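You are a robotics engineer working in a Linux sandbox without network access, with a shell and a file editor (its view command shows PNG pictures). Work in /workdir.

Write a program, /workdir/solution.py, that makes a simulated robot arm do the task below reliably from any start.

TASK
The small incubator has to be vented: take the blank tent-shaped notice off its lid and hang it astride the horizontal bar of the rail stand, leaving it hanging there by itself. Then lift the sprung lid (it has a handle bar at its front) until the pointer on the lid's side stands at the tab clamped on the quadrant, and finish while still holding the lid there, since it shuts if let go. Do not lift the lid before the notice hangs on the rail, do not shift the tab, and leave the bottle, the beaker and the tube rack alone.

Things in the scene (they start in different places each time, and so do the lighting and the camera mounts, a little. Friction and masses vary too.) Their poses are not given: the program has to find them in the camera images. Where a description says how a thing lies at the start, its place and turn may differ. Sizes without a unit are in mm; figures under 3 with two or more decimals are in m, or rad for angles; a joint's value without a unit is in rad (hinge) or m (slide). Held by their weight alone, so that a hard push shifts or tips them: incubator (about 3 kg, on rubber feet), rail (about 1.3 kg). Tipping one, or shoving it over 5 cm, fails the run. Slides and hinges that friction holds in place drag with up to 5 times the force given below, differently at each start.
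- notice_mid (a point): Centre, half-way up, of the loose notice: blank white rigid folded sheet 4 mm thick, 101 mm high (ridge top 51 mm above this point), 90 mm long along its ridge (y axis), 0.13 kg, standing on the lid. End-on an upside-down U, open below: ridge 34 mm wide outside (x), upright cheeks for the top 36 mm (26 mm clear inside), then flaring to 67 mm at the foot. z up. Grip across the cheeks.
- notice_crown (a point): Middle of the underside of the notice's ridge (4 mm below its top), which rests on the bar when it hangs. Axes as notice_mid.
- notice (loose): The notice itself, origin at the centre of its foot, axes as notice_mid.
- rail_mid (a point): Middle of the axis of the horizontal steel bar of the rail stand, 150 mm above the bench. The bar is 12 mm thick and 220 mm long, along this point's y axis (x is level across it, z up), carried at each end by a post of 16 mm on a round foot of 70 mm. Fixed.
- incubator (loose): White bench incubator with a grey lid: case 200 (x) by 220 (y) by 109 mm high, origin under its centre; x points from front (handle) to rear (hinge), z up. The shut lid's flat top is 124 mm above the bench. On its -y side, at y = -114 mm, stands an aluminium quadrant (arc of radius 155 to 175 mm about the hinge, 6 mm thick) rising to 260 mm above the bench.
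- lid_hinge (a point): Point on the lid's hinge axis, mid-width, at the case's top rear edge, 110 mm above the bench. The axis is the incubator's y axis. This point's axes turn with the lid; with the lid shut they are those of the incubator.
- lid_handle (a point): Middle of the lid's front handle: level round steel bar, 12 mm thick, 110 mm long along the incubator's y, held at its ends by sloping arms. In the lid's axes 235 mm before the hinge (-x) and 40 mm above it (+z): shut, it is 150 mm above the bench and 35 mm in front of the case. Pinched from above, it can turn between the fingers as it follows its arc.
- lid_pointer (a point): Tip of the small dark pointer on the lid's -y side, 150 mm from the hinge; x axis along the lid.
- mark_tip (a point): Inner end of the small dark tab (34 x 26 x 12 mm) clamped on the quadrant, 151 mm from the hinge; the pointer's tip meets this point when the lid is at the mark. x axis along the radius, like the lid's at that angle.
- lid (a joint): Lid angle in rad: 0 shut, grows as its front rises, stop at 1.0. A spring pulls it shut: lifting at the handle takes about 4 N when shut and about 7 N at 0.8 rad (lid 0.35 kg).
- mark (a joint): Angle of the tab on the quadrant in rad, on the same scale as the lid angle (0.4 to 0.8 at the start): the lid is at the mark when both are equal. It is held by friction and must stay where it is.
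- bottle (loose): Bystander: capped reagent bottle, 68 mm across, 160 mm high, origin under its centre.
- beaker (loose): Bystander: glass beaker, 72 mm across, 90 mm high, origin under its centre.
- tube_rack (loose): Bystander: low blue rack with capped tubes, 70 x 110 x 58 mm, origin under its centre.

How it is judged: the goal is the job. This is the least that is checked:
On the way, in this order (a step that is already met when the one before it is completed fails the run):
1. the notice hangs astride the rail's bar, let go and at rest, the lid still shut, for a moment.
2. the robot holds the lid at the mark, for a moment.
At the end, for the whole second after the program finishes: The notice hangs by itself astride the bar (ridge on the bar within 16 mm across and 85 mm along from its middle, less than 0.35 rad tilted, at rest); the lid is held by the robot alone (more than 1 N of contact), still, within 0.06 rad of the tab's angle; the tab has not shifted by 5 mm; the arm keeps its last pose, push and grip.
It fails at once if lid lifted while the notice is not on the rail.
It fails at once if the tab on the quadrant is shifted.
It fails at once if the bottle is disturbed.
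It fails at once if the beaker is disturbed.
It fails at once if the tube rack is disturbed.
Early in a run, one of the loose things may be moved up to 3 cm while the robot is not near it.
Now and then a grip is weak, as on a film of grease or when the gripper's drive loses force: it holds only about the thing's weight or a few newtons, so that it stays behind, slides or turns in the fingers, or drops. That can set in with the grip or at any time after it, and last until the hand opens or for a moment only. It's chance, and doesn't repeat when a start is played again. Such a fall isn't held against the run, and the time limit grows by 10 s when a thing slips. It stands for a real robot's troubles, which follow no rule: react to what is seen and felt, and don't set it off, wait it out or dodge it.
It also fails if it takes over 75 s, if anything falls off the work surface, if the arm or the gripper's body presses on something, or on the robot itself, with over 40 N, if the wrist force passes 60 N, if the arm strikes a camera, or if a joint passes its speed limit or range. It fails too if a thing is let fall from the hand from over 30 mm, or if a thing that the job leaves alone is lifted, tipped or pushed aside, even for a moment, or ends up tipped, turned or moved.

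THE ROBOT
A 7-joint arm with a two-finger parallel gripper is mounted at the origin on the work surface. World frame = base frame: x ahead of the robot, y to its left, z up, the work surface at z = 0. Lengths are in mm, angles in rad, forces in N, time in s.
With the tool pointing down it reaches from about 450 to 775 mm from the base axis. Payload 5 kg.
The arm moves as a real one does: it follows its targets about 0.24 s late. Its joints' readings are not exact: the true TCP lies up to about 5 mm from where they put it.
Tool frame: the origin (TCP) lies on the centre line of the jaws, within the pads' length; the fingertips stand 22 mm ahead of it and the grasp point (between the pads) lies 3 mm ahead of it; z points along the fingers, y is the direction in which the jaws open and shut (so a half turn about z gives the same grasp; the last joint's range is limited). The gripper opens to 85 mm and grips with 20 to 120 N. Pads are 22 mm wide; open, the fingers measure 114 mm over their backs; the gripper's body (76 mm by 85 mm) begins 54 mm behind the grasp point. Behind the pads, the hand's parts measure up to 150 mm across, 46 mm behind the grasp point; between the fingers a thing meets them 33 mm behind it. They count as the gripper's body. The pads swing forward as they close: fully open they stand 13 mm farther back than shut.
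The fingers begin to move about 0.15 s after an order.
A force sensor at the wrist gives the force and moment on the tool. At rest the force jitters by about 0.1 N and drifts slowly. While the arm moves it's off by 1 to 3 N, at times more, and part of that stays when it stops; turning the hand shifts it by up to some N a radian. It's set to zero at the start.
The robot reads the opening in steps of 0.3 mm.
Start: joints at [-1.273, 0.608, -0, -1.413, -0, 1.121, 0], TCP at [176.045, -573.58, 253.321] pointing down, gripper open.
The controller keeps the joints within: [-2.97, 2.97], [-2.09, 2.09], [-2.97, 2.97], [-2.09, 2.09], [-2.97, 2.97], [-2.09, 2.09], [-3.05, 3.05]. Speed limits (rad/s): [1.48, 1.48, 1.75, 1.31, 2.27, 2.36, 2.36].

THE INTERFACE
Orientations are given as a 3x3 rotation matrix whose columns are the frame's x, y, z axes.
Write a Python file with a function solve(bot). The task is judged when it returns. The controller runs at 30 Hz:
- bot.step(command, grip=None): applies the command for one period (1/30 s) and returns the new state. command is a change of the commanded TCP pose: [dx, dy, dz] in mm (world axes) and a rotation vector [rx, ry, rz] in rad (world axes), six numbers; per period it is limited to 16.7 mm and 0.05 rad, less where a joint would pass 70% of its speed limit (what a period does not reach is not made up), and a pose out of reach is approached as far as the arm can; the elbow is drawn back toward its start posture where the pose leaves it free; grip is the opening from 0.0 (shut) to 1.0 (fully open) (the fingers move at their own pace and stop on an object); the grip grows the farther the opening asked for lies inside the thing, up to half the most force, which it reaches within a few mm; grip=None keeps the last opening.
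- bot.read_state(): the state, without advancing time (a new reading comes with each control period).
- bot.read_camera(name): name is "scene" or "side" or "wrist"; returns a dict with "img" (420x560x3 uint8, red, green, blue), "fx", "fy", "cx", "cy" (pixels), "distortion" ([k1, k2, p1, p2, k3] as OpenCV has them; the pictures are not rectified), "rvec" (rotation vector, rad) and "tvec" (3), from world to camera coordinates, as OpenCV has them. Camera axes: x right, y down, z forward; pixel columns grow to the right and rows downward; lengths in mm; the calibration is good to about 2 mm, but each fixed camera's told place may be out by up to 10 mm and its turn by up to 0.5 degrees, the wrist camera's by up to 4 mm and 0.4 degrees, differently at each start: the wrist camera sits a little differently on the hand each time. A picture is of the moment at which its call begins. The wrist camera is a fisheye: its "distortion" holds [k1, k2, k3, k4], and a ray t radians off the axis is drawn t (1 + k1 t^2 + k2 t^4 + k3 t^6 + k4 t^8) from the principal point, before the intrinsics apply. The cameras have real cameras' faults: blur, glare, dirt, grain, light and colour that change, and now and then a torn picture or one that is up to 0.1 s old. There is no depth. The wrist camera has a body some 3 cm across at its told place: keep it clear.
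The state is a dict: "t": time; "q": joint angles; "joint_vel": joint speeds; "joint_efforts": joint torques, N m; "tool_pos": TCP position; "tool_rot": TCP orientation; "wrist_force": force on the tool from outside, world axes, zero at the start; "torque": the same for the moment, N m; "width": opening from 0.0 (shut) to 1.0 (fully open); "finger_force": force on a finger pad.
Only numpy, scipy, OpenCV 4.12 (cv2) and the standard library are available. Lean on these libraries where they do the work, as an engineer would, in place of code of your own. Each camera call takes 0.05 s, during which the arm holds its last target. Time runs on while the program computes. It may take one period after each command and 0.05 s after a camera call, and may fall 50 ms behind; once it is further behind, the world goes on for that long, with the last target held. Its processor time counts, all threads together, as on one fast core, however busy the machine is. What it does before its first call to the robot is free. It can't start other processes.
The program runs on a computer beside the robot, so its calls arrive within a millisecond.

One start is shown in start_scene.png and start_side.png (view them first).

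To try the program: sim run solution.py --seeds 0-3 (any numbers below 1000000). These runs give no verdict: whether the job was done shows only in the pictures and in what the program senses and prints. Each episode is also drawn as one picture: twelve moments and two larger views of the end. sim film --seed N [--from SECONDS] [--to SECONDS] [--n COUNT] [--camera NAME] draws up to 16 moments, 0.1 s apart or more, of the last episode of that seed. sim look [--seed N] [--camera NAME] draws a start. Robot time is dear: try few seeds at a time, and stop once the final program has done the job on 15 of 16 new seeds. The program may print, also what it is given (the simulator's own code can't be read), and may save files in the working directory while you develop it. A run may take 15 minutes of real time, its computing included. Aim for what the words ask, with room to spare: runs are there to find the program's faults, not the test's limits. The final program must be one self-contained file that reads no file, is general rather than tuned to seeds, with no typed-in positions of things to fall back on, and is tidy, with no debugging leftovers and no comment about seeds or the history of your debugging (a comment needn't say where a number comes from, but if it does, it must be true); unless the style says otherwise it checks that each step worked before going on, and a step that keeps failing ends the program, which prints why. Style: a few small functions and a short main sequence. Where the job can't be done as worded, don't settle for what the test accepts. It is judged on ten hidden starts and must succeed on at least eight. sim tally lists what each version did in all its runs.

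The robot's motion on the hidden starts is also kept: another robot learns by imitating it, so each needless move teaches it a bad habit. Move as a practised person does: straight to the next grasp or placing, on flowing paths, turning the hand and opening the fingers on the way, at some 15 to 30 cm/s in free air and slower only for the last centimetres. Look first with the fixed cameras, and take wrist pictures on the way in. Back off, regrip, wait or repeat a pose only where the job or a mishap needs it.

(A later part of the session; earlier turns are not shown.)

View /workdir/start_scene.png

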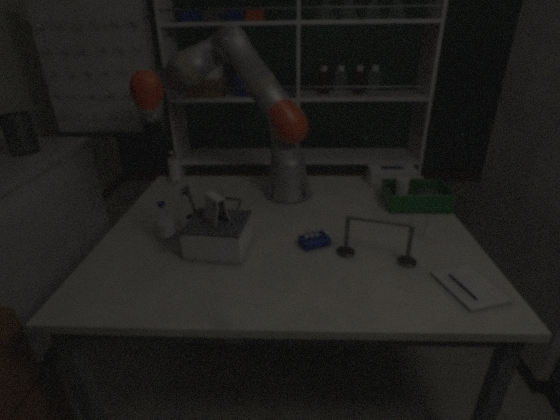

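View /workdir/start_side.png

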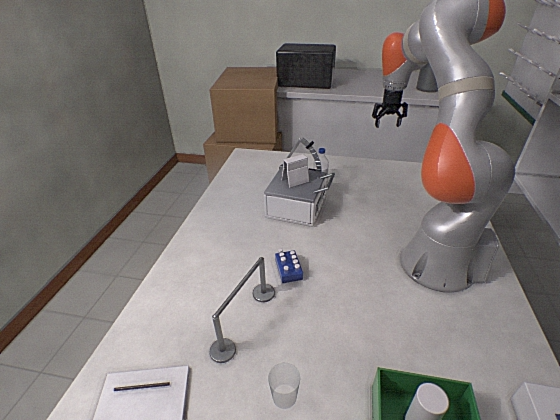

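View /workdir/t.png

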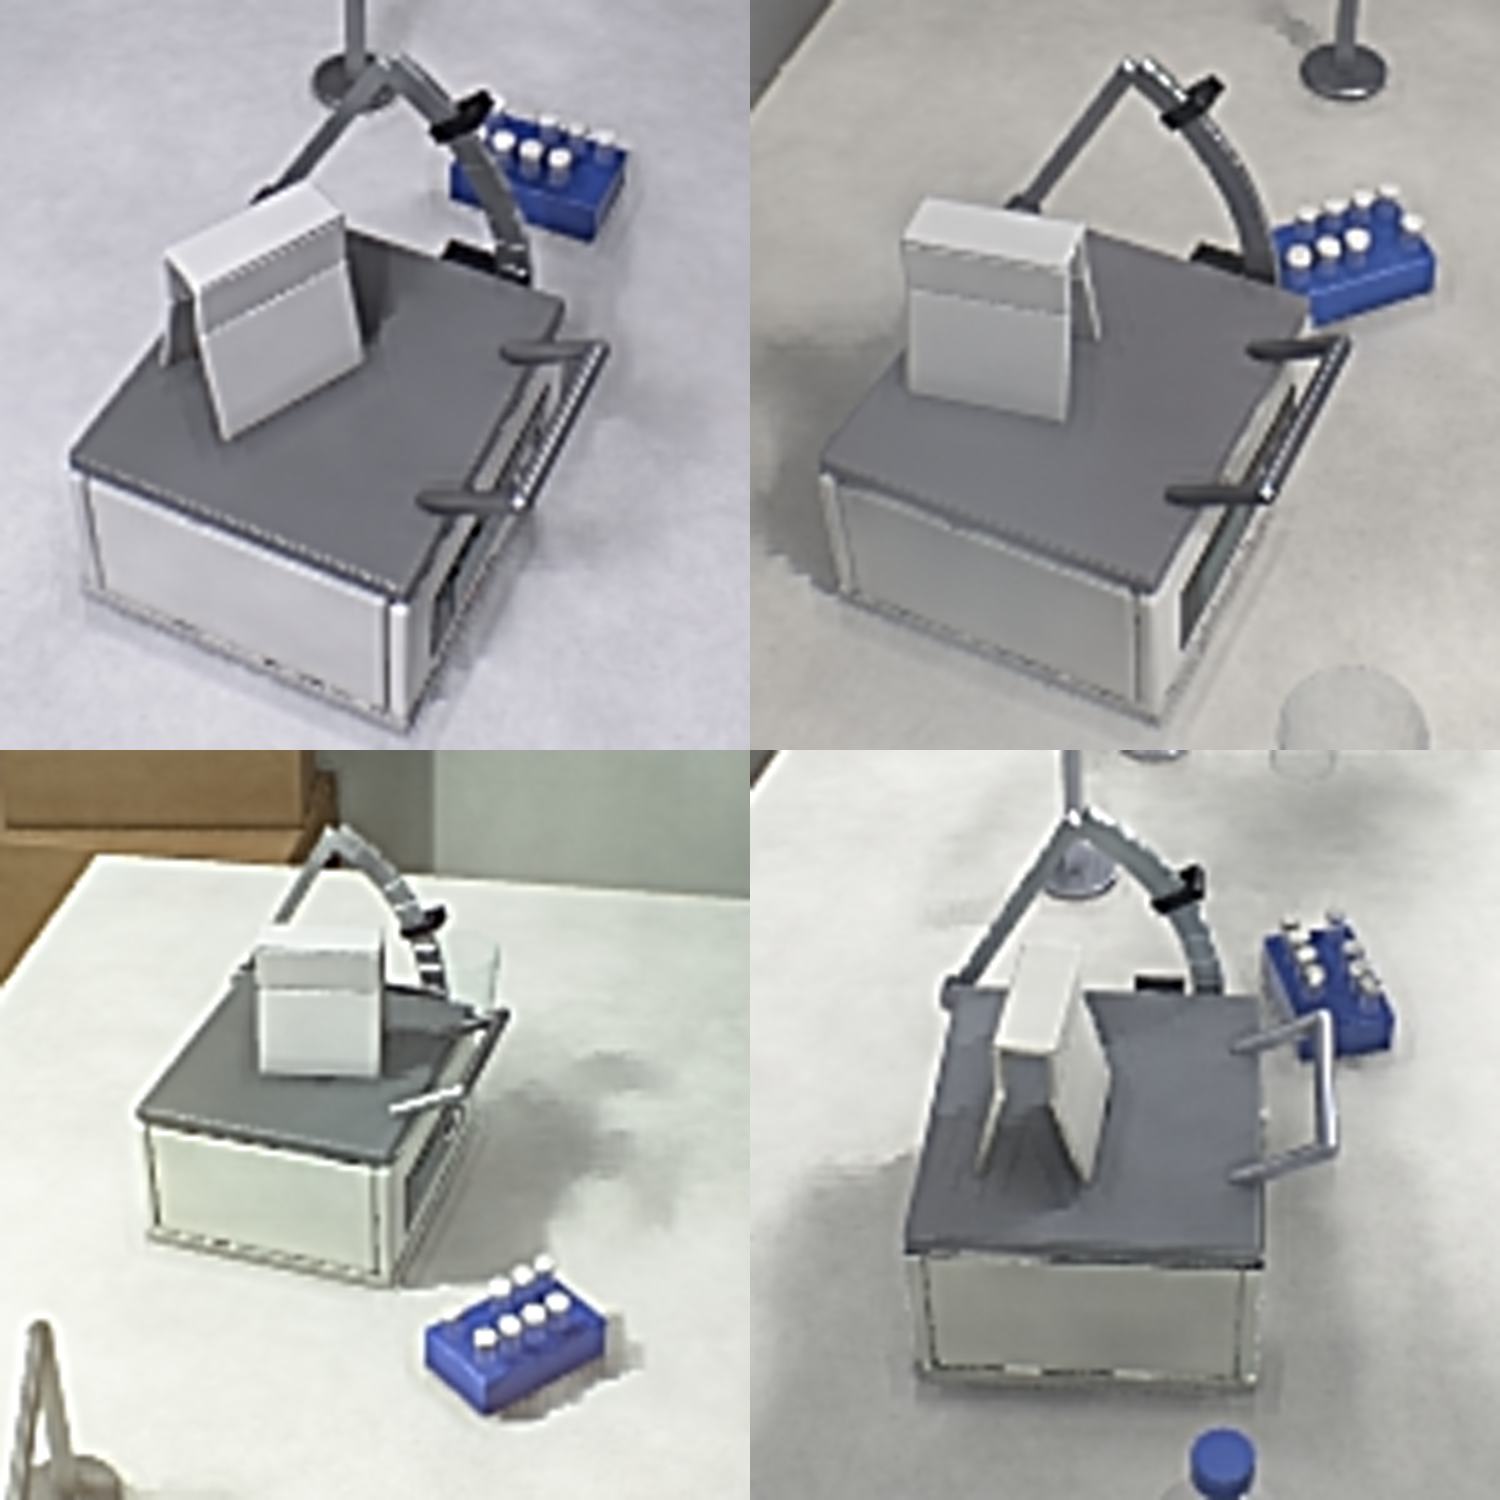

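```bash
cd /workdir; cat > vis.py <<'E'
import cv2, numpy as np
from scipy.spatial.transform import Rotation
cv2.setNumThreads(0)
X,Y,Z=np.eye(3)
def pose(p=(0,0,0), r=(0,0,0)):
    T=np.eye(4); T[:3,:3]=cv2.Rodrigues(np.array(r,float))[0]; T[:3,3]=p; return T
def unit(v): return v/np.linalg.norm(v,axis=-1,keepdims=True)
def yaw_of(T): return np.arctan2(T[1,0],T[0,0])
MAPS={}
class View:
    def __init__(s,name,shots):
        c=shots[0]
        K=np.array([[c['fx'],0,c['cx']],[0,c['fy'],c['cy']],[0,0,1]]); D=np.array(c['distortion'],float)
        size=(560,420); K2=K.copy()
        if name=='wrist':
            size=(720,560); K2[:2,2]=360,300
        key=(name,c['fx'],c['cx'])
        if key not in MAPS:
            f=cv2.fisheye.initUndistortRectifyMap if name=='wrist' else cv2.initUndistortRectifyMap
            MAPS[key]=f(K,D,np.eye(3),K2,size,cv2.CV_16SC2)
        g=np.mean([cv2.cvtColor(k['img'],cv2.COLOR_RGB2GRAY) for k in shots],0,dtype=np.float32)
        g=cv2.remap(g,*MAPS[key],cv2.INTER_LINEAR,borderMode=cv2.BORDER_REPLICATE)
        s.grey=g/np.percentile(g[::8,::8],85)
        E=pose(c['tvec'],c['rvec']); s.P=K2@E[:3]; s.eye=np.linalg.inv(E)[:,3]
        L=cv2.GaussianBlur(np.log(s.grey+0.15),(0,0),1.0 if name=='scene' else 0.7)
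        gx,gy=cv2.Sobel(L,-1,1,0,scale=1/8),cv2.Sobel(L,-1,0,1,scale=1/8)
        s.gx,s.gy=gx,gy
        m2=gx*gx+gy*gy+np.float32(0.025**2); m=np.sqrt(m2)
        s.fields={0:cv2.merge([gx/m,gy/m,(gx*gx-gy*gy)/m2,2*gx*gy/m2])}
    def field(s,blur):
        if blur not in s.fields: s.fields[blur]=cv2.GaussianBlur(s.fields[0],(0,0),blur)*np.float32(blur**.5)
        return s.fields[blur]
    def project(s,T,p):
        h=(s.P@T@np.c_[p,np.ones(len(p))].T); return (h[:2]/h[2]).T

def line(a,b,inside=None,sign=0,step=12):
    a,b=np.array(a,float),np.array(b,float)
    n=max(2,int(np.linalg.norm(b-a)/step)); p=a+((np.arange(n)+.5)/n)[:,None]*(b-a)
    return np.c_[p,np.tile(unit(b-a),(n,1)),np.full(n,sign)]
def rod(a,b,r,eye,step=12):
    a,b=np.array(a,float),np.array(b,float)
    o=r*unit(np.cross(b-a,eye-a))
    return np.vstack([line(a+o,b+o,step=step),line(a-o,b-o,step=step)])
def ring(c,r,n=14):
    a=np.arange(n)*2*np.pi/n
    return np.c_[c+r*np.c_[np.cos(a),np.sin(a),0*a],-np.sin(a),np.cos(a),0*a,0*a]
def lid_edges(eye,step=16):
    c=np.array([[-100,-110,0],[100,-110,0],[100,110,0],[-100,110,0.]]); out=[]
    for a,b in zip(c,np.roll(c,-1,0)):
        z=110 if np.cross(b-a,Z)@(eye-a)>0 else 124
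        out.append(line(a+z*Z,b+z*Z,sign=1,step=step))
    out.append(rod((-135,-55,150),(-135,55,150),6,eye,step))
    return np.vstack(out)
def rail_edges(eye,step=16):
    out=[rod((0,-105,150),(0,105,150),6,eye,step)]
    for y in (-110,110): out+=[rod((0,y,20),(0,y,140),8,eye,step),ring((0,y,6),35)]
    return np.vstack(out)
def notice_edges(eye,step=10):
    prof=np.array([[-33.5,0,0],[-17,0,65],[-17,0,101],[17,0,101],[17,0,65],[33.5,0,0]])
    seen=[np.cross(b-a,Y)@(eye-a)>0 for a,b in zip(prof,prof[1:])]
    out=[]
    for i,p in enumerate(prof):
        if any(seen[max(i-1,0):i+1]): out.append(line(p-45*Y,p+45*Y,step=step))
    for i,(a,b) in enumerate(zip(prof,prof[1:])):
        for y in (-45,45):
            if seen[i] or eye[1]/y>1: out.append(line(a+y*Y,b+y*Y,step=step))
    return np.vstack(out)
def score(v,E,Ts,blur):
    PT=(v.P@Ts).astype(np.float32).transpose(1,0,2); E=E.astype(np.float32)
    h=PT[...,:3]@E[:,:3].T+PT[...,3:]; d=PT[...,:3]@E[:,3:6].T
    u,w=h[0]/h[2],h[1]/h[2]
    nx,ny=w*d[2]-d[1],d[0]-u*d[2]; n=np.sqrt(nx*nx+ny*ny)+1e-9; nx/=n; ny/=n
    f=cv2.remap(v.field(blur),u,w,cv2.INTER_LINEAR)
    s=np.where(E[:,6]!=0,E[:,6]*(f[...,0]*nx+f[...,1]*ny),f[...,2]*(nx*nx-ny*ny)+2*f[...,3]*nx*ny)
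    return s.mean(1)
def scores(views,model,Ts,blur):
    mid=np.linalg.inv(Ts[len(Ts)//2])
    return np.mean([score(v,model((mid@v.eye)[:3]),Ts,blur) for v in views],0)
def grid(T,*axes):
    g=np.stack(np.meshgrid(*axes,indexing='ij'),-1).reshape(-1,6)
    D=np.tile(np.eye(4),(len(g),1,1)); D[:,:3,3]=g[:,:3]; D[:,:3,:3]=Rotation.from_rotvec(g[:,3:]).as_matrix()
    return T@D
def refine(views,model,T,steps,blurs=(2,1,0,0)):
    steps=np.array(steps,float)
    for b in blurs:
        Ts=grid(T,*[np.arange(-2,3)*s if s else [0] for s in steps]); S=scores(views,model,Ts,b)
        T=Ts[S.argmax()]; steps=steps/2
    return T,S.max()
def draw(v,model,T,im,k,col=(0,0,255)):
    for p in v.project(T,model((np.linalg.inv(T)@v.eye)[:3])[:,:3]):
        cv2.circle(im,tuple(np.int32((p+.5)*k)),1,col,-1)
def canvas(v,k): return cv2.cvtColor(cv2.resize(np.clip(v.grey*200,0,255).astype('uint8'),None,fx=k,fy=k,interpolation=cv2.INTER_CUBIC),cv2.COLOR_GRAY2BGR)
E
cat > t1.py <<'E'
from vis import *
import pickle,time
def search(views,model,xs,ys,z,yaws,blur,step,ok=None,base=np.eye(4),k=6):
    C=[]
    g=np.stack(np.meshgrid(xs,ys,[z],indexing='ij'),-1).reshape(-1,3)
    if ok: g=g[ok(g)]
    for a in yaws:
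        Ts=np.tile(pose(r=a*Z),(len(g),1,1)); Ts[:,:3,3]=g; Ts=base@Ts
        S=scores(views,model,Ts,blur); C.append((S.max(),Ts[S.argmax()]))
    C.sort(key=lambda c:-c[0])
    R=[refine(views,model,T,(step/2,step/2,0,0,0,.06)) for _,T in C[:k]]
    return max(R,key=lambda r:r[1])
out=[[],[]]
for i in range(12):
    d=pickle.load(open('d/p%d.pkl'%i,'rb')); t=time.process_time()
    V=[View('scene',d['scene']),View('side',d['side'][:2])]
    I,s1=search(V,lambda e:lid_edges(e,25),np.arange(450,850,14),np.arange(-450,450,14),0,np.arange(-.6,.61,.15),3,14,k=3)
    t1=time.process_time()
    R,s2=search(V,lambda e:rail_edges(e,25),np.arange(450,850,12),np.arange(-450,450,12),0,np.arange(-.9,.91,.15),2,12,lambda g:np.linalg.norm(g-I[:3,3],axis=1)>220,k=3)
    t2=time.process_time()
    N,s3=search(V,notice_edges,np.arange(-70,71,6),np.arange(-70,71,6),124,np.arange(0,3.14,.13),1,6,base=I)
    t3=time.process_time()
    n=np.linalg.inv(I)@N
    print(i,*[f"{T[:2,3].round()} {yaw_of(T):.2f} s={s:.2f}|" for T,s in ((I,s1),(R,s2),(n,s3))],np.round([t1-t,t2-t1,t3-t2],2))
    for j,v in enumerate(V):
        im=canvas(v,2)
        draw(v,lid_edges,I,im,2);draw(v,rail_edges,R,im,2);draw(v,notice_edges,N,im,2,(0,160,0))
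        out[j].append(im[320:600,280:920] if j==0 else im[250:760,340:780])
cv2.imwrite('scene.png',np.vstack([np.hstack(out[0][i:i+3]) for i in (0,3,6,9)]))
cv2.imwrite('side.png',np.vstack([np.hstack(out[1][i:i+4]) for i in (0,4,8)]))
E
OMP_NUM_THREADS=1 python3 t1.py
```

View /workdir/side.png

```text
0 [526. 261.] -0.23 s=0.56| [595. -89.] 0.18 s=0.50| [20.  4.] 1.09 s=0.51| [0.1  0.11 0.09]
1 [ 521. -195.] 0.30 s=0.36| [548. 344.] -0.07 s=0.63| [-46.  13.] 1.13 s=0.53| [0.08 0.08 0.08]
2 [528. 307.] -0.20 s=0.55| [ 580. -186.] -0.35 s=0.77| [35. 10.] 2.60 s=0.53| [0.07 0.07 0.08]
3 [ 601. -136.] 0.05 s=0.61| [620. 242.] -0.26 s=0.73| [ 9. 39.] 1.06 s=0.51| [0.06 0.06 0.08]
4 [602. 160.] -0.17 s=0.50| [ 642. -172.] -0.22 s=0.42| [ 43. -30.] 2.98 s=0.46| [0.07 0.07 0.08]
5 [596. 230.] -0.05 s=0.48| [ 581. -148.] -0.12 s=0.45| [ 33. -34.] 0.22 s=0.49| [0.06 0.06 0.08]
6 [ 540. -303.] -0.13 s=0.61| [678. 235.] -0.37 s=0.70| [17. 23.] 0.54 s=0.46| [0.06 0.07 0.08]
7 [ 584. -189.] -0.13 s=0.67| [638. 290.] 0.26 s=0.65| [-4.  5.] 1.85 s=0.50| [0.06 0.06 0.08]
8 [557. 168.] 0.17 s=0.46| [ 621. -326.] -0.10 s=0.42| [-3. 32.] 3.10 s=0.33| [0.07 0.07 0.09]
9 [568. 221.] -0.22 s=0.59| [567. -79.] -0.28 s=0.34| [ 49. -24.] 3.14 s=0.35| [0.07 0.07 0.08]
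10 [ 553. -293.] 0.14 s=0.58| [570. 265.] 0.35 s=0.59| [10. 33.] 0.13 s=0.46| [0.07 0.07 0.09]
11 [581. 298.] -0.17 s=0.45| [ 541. -270.] 0.29 s=0.65| [37. 12.] 1.75 s=0.54| [0.07 0.07 0.09]
```

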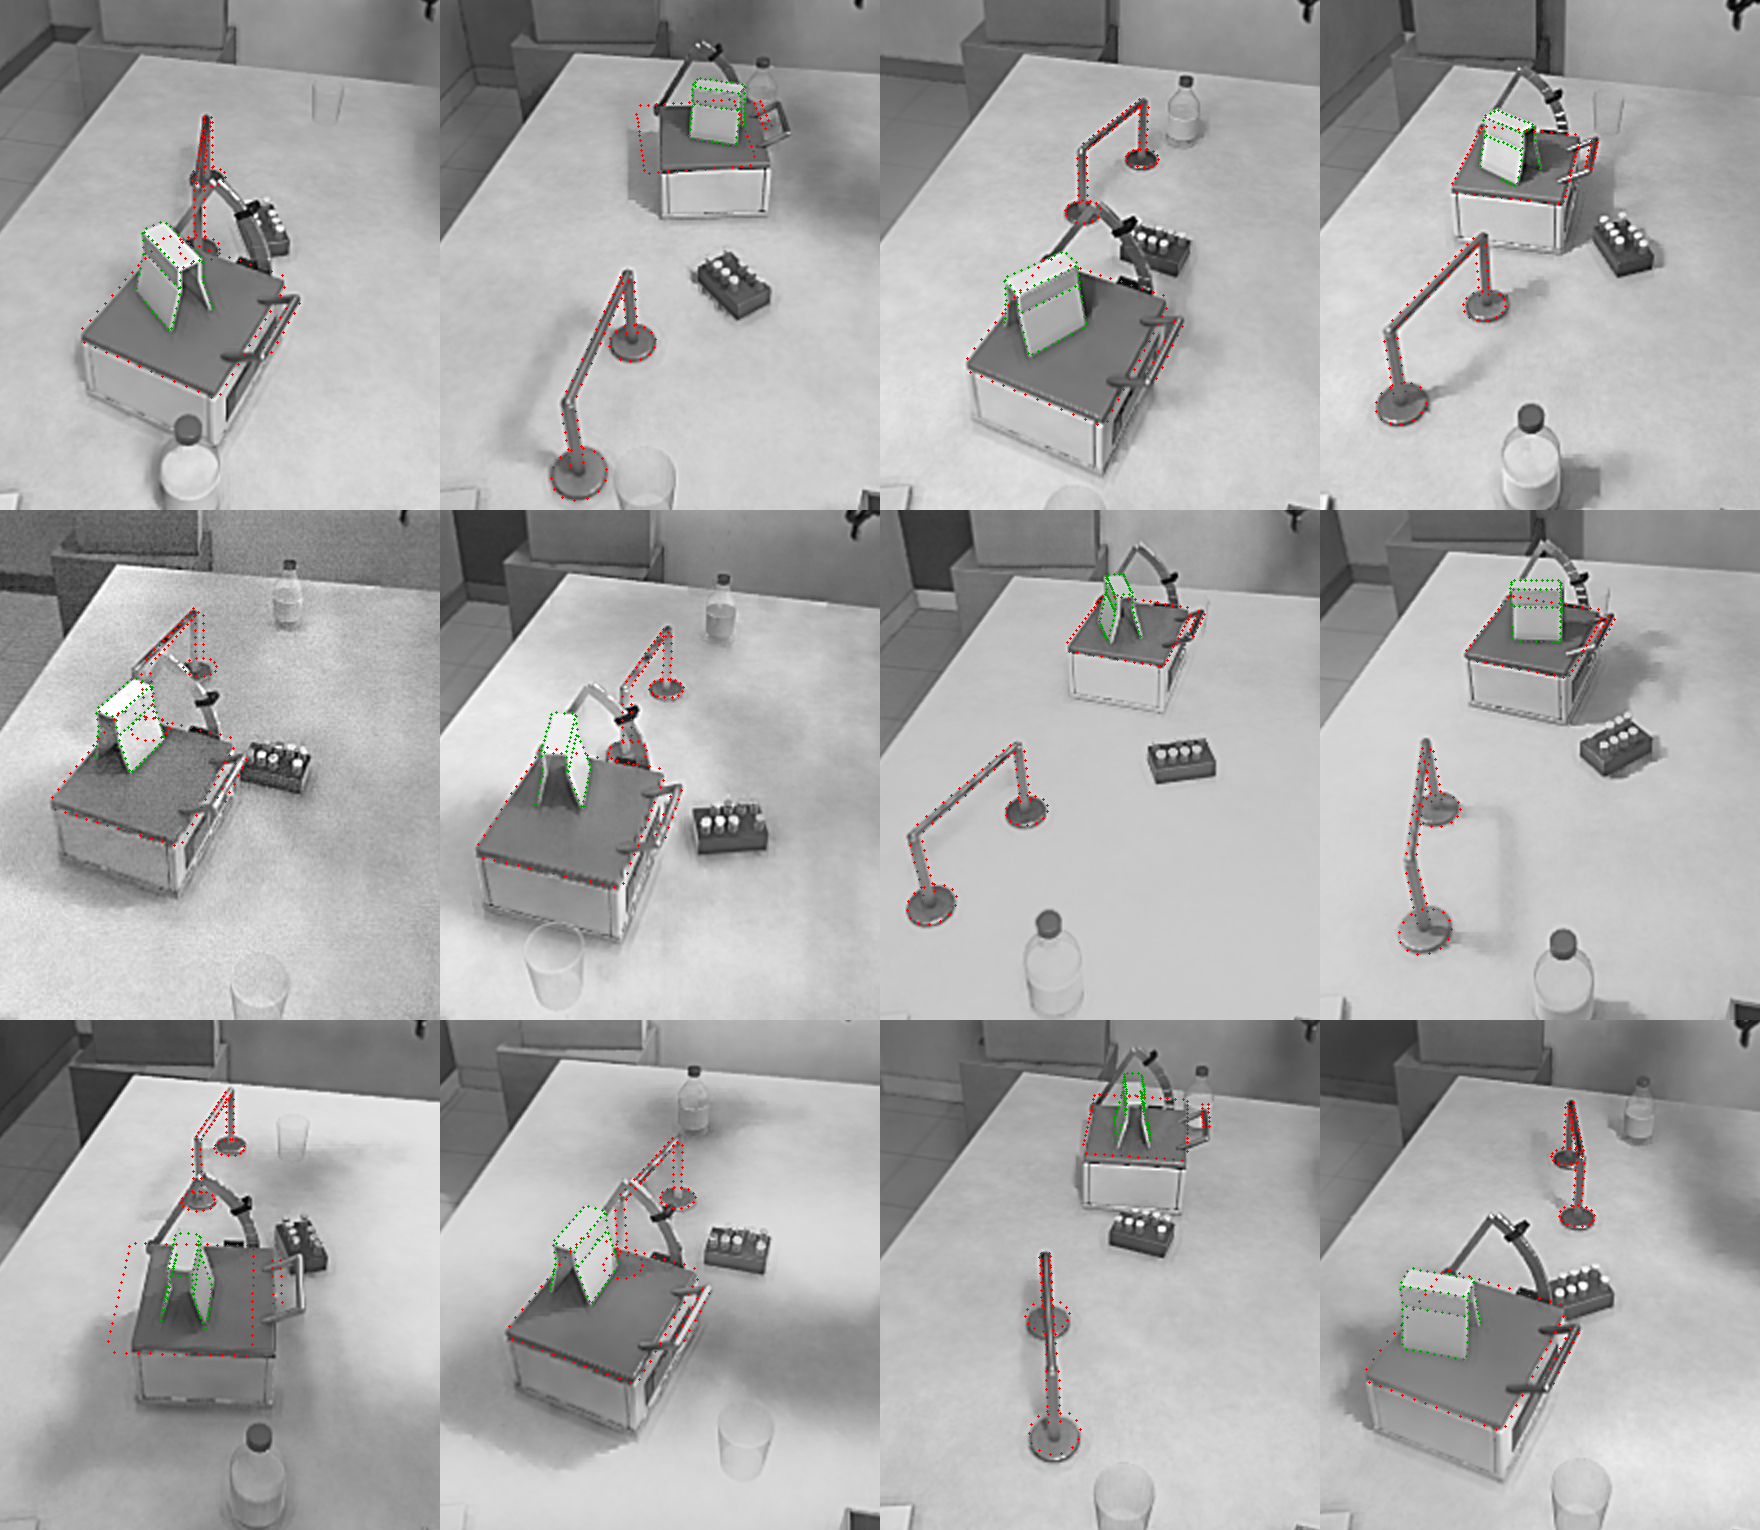

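```bash
cd /workdir; cat vis.py > probe2.py; sed -n '3,12p' t1.py >> probe2.py; cat >> probe2.py <<'E'
import pickle,os,time
def down(p,yaw):
    T=pose(p,yaw*Z)@pose(r=np.pi*X); return T
class Arm:
    def __init__(s,bot):
        s.bot=bot; s.st=bot.read_state(); s.cmd=pose(s.st['tool_pos']); s.cmd[:3,:3]=s.st['tool_rot']
        s.v=np.zeros(3); s.w=np.zeros(3); s.log=[]; s.pics=[]
    def glide(s,G,speed=250,within=.3,pic=10):
        dt=1/30
        while True:
            p=s.cmd[:3,3]; g=G[:3,3]
            r=np.hypot(*p[:2]); rad=np.r_[p[:2]/r,0]
            e=(np.hypot(*g[:2])-r)*rad+r*(np.arctan2(g[1],g[0])-np.arctan2(p[1],p[0]))*np.cross(Z,rad)+(g[2]-p[2])*Z
            er=Rotation.from_matrix(G[:3,:3]@s.cmd[:3,:3].T).as_rotvec()
            d=np.linalg.norm(e); a=np.linalg.norm(er)
            if d<within and a<within/100: return
            tg=max(d/speed,np.sqrt(d/700),a/1.1,np.sqrt(a/4),.1)
            dv=e/tg-s.v; s.v+=dv*min(1,900*dt/(np.linalg.norm(dv)+1e-9))
            dw=er/tg-s.w; s.w+=dw*min(1,5*dt/(np.linalg.norm(dw)+1e-9))
            s.step(s.v*dt,s.w*dt)
            if len(s.log)%pic==0: s.pics.append((s.st,s.bot.read_camera('wrist')))
    def step(s,dp=np.zeros(3),dr=np.zeros(3),grip=None):
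        s.st=s.bot.step(np.r_[dp,dr],grip); s.cmd[:3,3]+=dp; s.cmd[:3,:3]=cv2.Rodrigues(dr)[0]@s.cmd[:3,:3]
        s.log.append((s.st,s.cmd.copy()))
    def still(s,grip=None):
        s.v*=0;s.w*=0
        for _ in range(16): s.step(grip=grip)
        s.pics.append((s.st,s.bot.read_camera('wrist'))); print('still',len(s.pics)-1,s.st['t'],s.st['tool_pos']-s.cmd[:3,3],s.st['wrist_force'],s.st['q'].round(2))
def solve(bot):
    sh={n:[bot.read_camera(n) for _ in range(k)] for n,k in (('scene',3),('side',2))}
    V=[View(n,sh[n]) for n in sh]
    I,s1=search(V,lambda e:lid_edges(e,25),np.arange(450,850,14),np.arange(-450,450,14),0,np.arange(-.6,.61,.15),3,14,k=3)
    R,s2=search(V,lambda e:rail_edges(e,25),np.arange(450,850,12),np.arange(-450,450,12),0,np.arange(-.9,.91,.15),2,12,lambda g:np.linalg.norm(g-I[:3,3],axis=1)>220,k=3)
    N,s3=search(V,notice_edges,np.arange(-70,71,6),np.arange(-70,71,6),124,np.arange(0,3.14,.13),1,6,base=I)
    A=Arm(bot); print(A.st['t'])
    ny=(yaw_of(N)+np.pi/2+2.2)%np.pi-2.2
    A.glide(down(A.cmd[:3,3]*[1,1,0]+[90,40,340],-1.3),within=50)
    A.glide(down(N[:3,3]+216*Z,ny)); A.still()
    A.glide(down(N[:3,3]+146*Z,ny)); A.still(.7)
    A.glide(down(N[:3,3]+216*Z,ny),within=20)
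    H=(I@[-135,0,150,1])[:3]
    A.glide(down(H+150*Z,yaw_of(I)-np.pi/2)); A.still()
    A.glide(down(H+50*Z,yaw_of(I)-np.pi/2)); A.still(.45)
    A.glide(down(H+180*Z,yaw_of(I)-np.pi/2),within=20)
    A.glide(down(R[:3,3]+320*Z,yaw_of(R)-np.pi/2),within=20)
    A.glide(down(R[:3,3]+260*Z,yaw_of(R)-np.pi/2)); A.still(0)
    i=len([f for f in os.listdir("d") if f.startswith("f")])
    pickle.dump(dict(sh=sh,I=I,R=R,N=N,log=A.log,pics=A.pics),open("d/f%d.pkl"%i,"wb"))
E
sim run probe2.py --seeds 2-3; python3 -c "
import cv2,pickle,numpy as np
T=[]
for i in range(2):
    d=pickle.load(open('d/f%d.pkl'%i,'rb'))
    T+=[c['img'] for s,c in d['pics'] if np.abs(s['joint_vel']).max()<.012 and s['t']>2][:6]; print(len(T))
while len(T)<12:T.append(T[0]*0)
cv2.imwrite('t.png',np.vstack([np.hstack(T[i:i+3]) for i in (0,3,6,9)])[...,::-1])
"
```

View /workdir/t.png

```text
seed 2: ran (20.72 s, 0.33 s of it while the program computed)
  peaks (forces smoothed over 0.04 s; joint_speed as a share of its limit): {'wrist_N': 1.46, 'joint_speed': 0.46}
  printed:
    0.575
    still 15 6.925 [ 0.01881107 -0.06778763 -0.0251898 ] [-0.41236048  1.07526863  0.09878212] [ 0.37  0.65  0.23 -1.13 -0.14  1.38 -0.25]
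    still 19 8.4583 [-0.01756381  0.01902949 -0.00484616] [-0.58638993  1.03425741  0.0124339 ] [ 0.43  0.69  0.13 -1.23 -0.09  1.23 -0.27]
    still 30 12.7083 [ 0.02805303  0.00176855 -0.02541875] [-0.09416571 -0.78597687  0.1246763 ] [ 0.88  0.39 -0.23 -1.63  0.1   1.13  2.39]
    still 34 14.375 [-0.0312592  -0.00027008  0.0387941 ] [-0.0194397  -0.4361021  -0.03844916] [ 0.8   0.51 -0.13 -1.73  0.08  0.9   2.41]
    still 46 19.375 [-0.02650172 -0.0242619   0.0759732 ] [-0.30103793 -0.25493396 -0.18950755] [-0.24  0.62 -0.12 -1.37  0.07  1.15  1.56]
seed 3: ran (16.46 s, 0.28 s of it while the program computed)
  peaks (forces smoothed over 0.04 s; joint_speed as a share of its limit): {'wrist_N': 1.48, 'joint_speed': 0.36}
  printed:
    0.525
    still 10 4.925 [ 0.02015728 -0.05927863 -0.04346983] [-0.74886215  0.29970235 -0.45798572] [-0.25  0.57  0.16 -1.24 -0.09  1.33  0.36]
    still 14 6.4583 [0.02216443 0.06724497 0.0463869 ] [-0.38136797  0.20045791 -0.01606272] [-0.21  0.63  0.09 -1.34 -0.06  1.18  0.34]
    still 21 9.1417 [ 0.08574901  0.02114547 -0.0402237 ] [ 0.12207029 -0.22782973 -0.4847906 ] [-0.2   0.32 -0.12 -1.73  0.04  1.1   1.19]
    still 25 10.8083 [0.03020042 0.00954402 0.04844307] [-0.11454983 -0.1934204  -0.42309063] [-0.24  0.45 -0.07 -1.83  0.04  0.86  1.2 ]
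    still 35 15.1083 [ 0.01042579 -0.00474333  0.07924271] [-0.05500221 -0.54066213 -0.37319679] [ 0.37  0.75  0.01 -1.15 -0.01  1.24  2.21]
seed 2 drawn, picture: /workdir/pics/film_14_2.png
seed 3 drawn, picture: /workdir/pics/film_14_3.png
2 run
1
1
```

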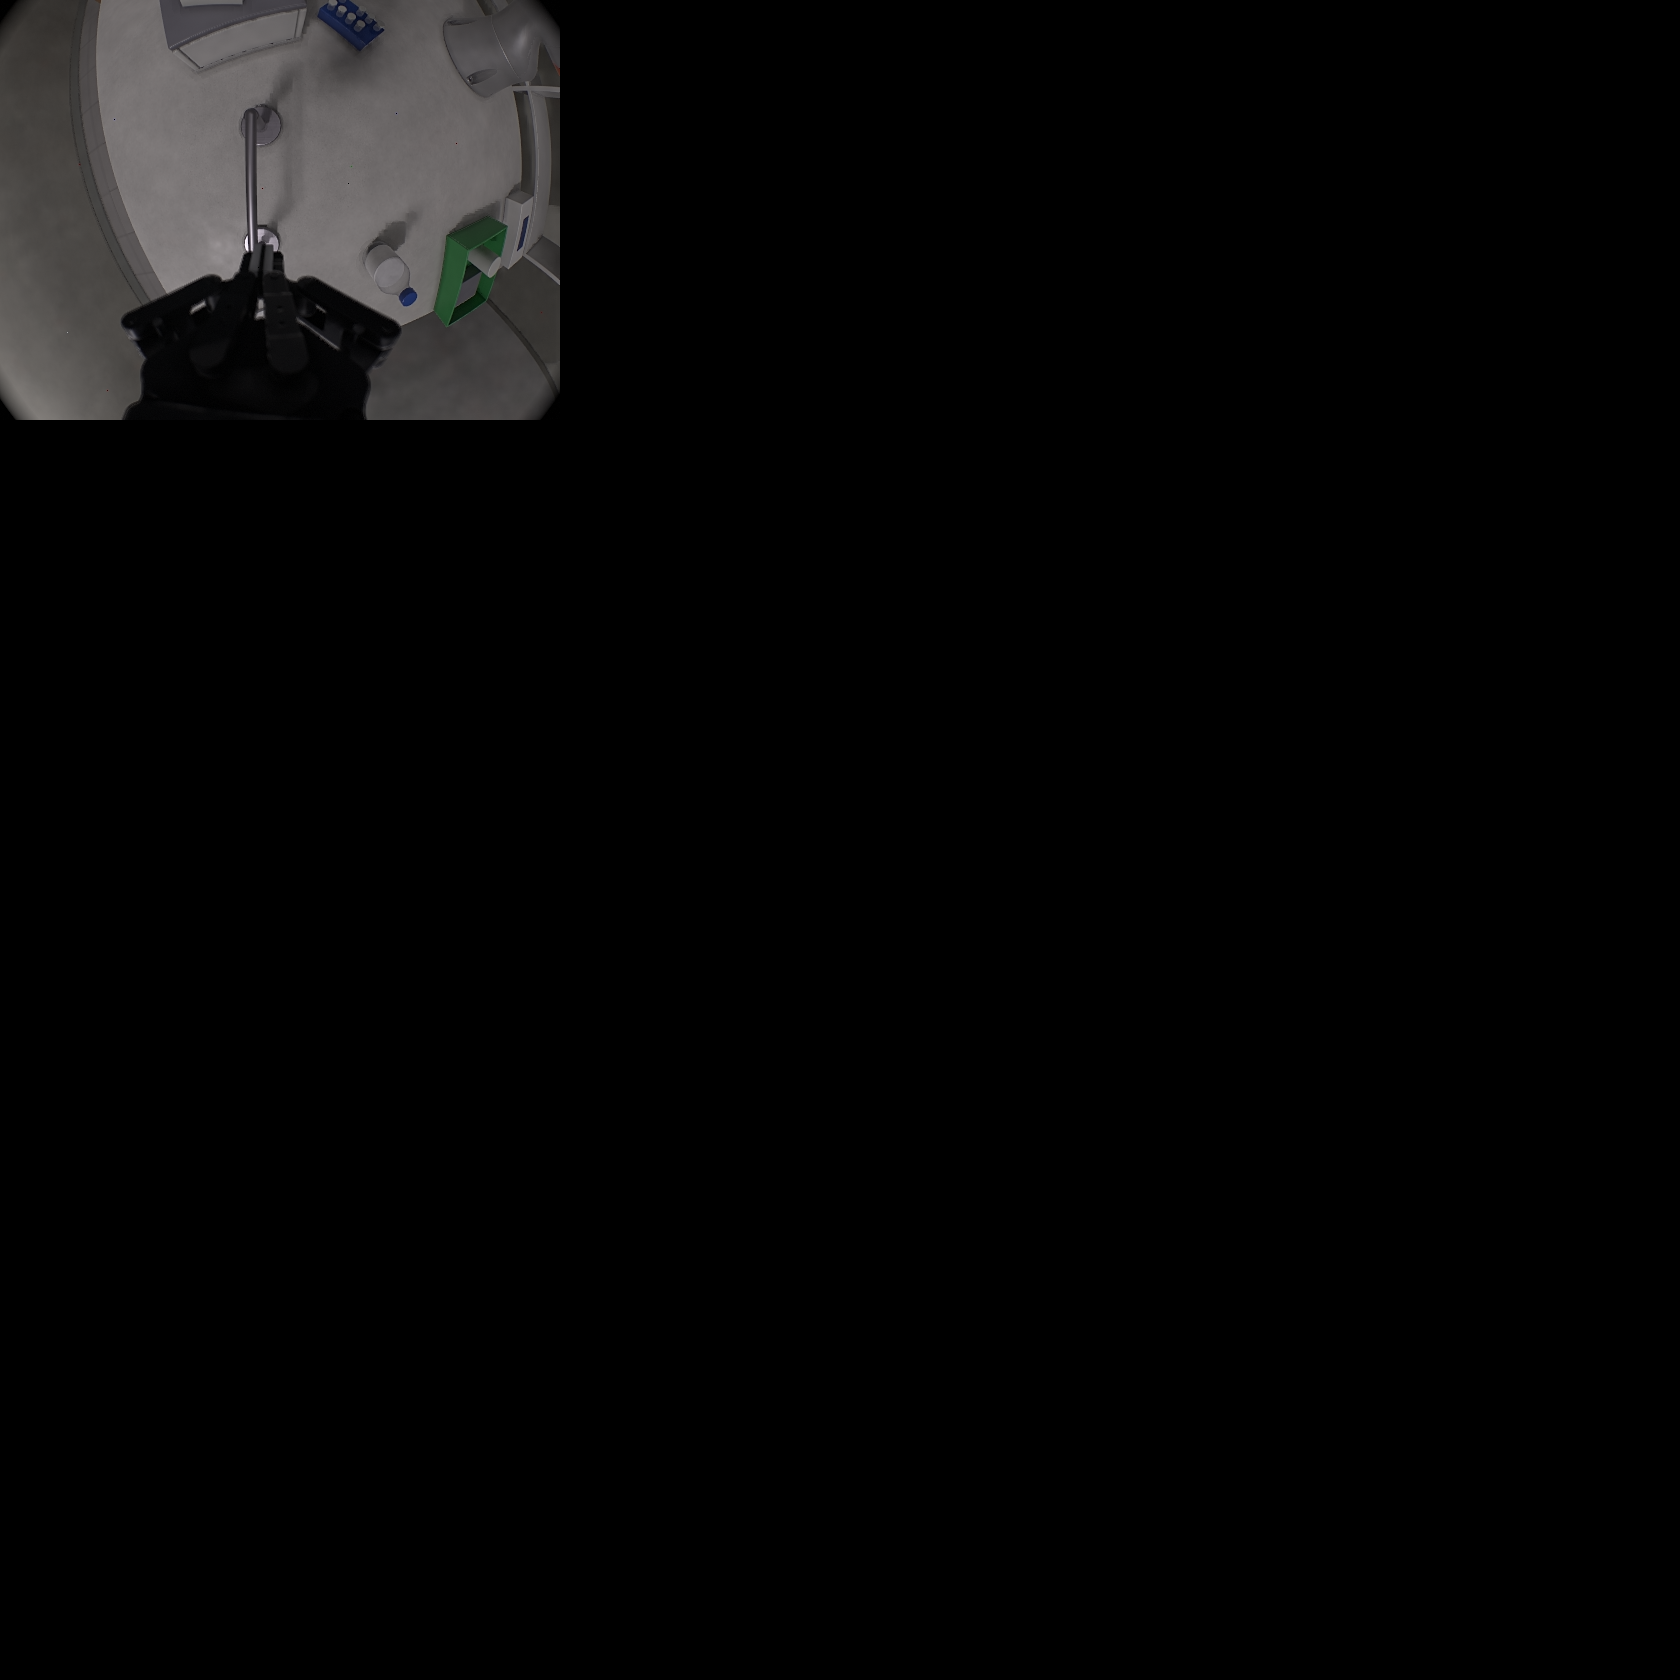

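```bash
cd /workdir; python3 -c "
import cv2,pickle,numpy as np
np.set_printoptions(precision=2,suppress=True,linewidth=150)
T=[]
for i,ix in ((0,(10,15,19,30,34,46)),(1,(7,10,14,21,25,35))):
    d=pickle.load(open('d/f%d.pkl'%i,'rb'))
    T+=[d['pics'][k][1]['img'] for k in ix]
    for s,c in d['pics'][::4]:
        R=cv2.Rodrigues(np.array(c['rvec']))[0];p=-R.T@np.array(c['tvec'])
        print(round(s['t'],2),s['tool_rot'].T@(p-s['tool_pos']),cv2.Rodrigues(s['tool_rot'].T@R.T)[0].ravel()*57.3)
for s,c in d['log'][:150:3]: print(round(s['t'],3),s['tool_pos'],c[:3,3],s['wrist_force'])
cv2.imwrite('t.png',np.vstack([np.hstack(T[i:i+3]) for i in (0,3,6,9)])[...,::-1])
"
```

View /workdir/t.png

```text
Traceback (most recent call last):
  File "<string>", line 7, in <module>
    T+=[d['pics'][k][1]['img'] for k in ix]
        ~~~~~~~~~^^^
IndexError: list index out of range
```

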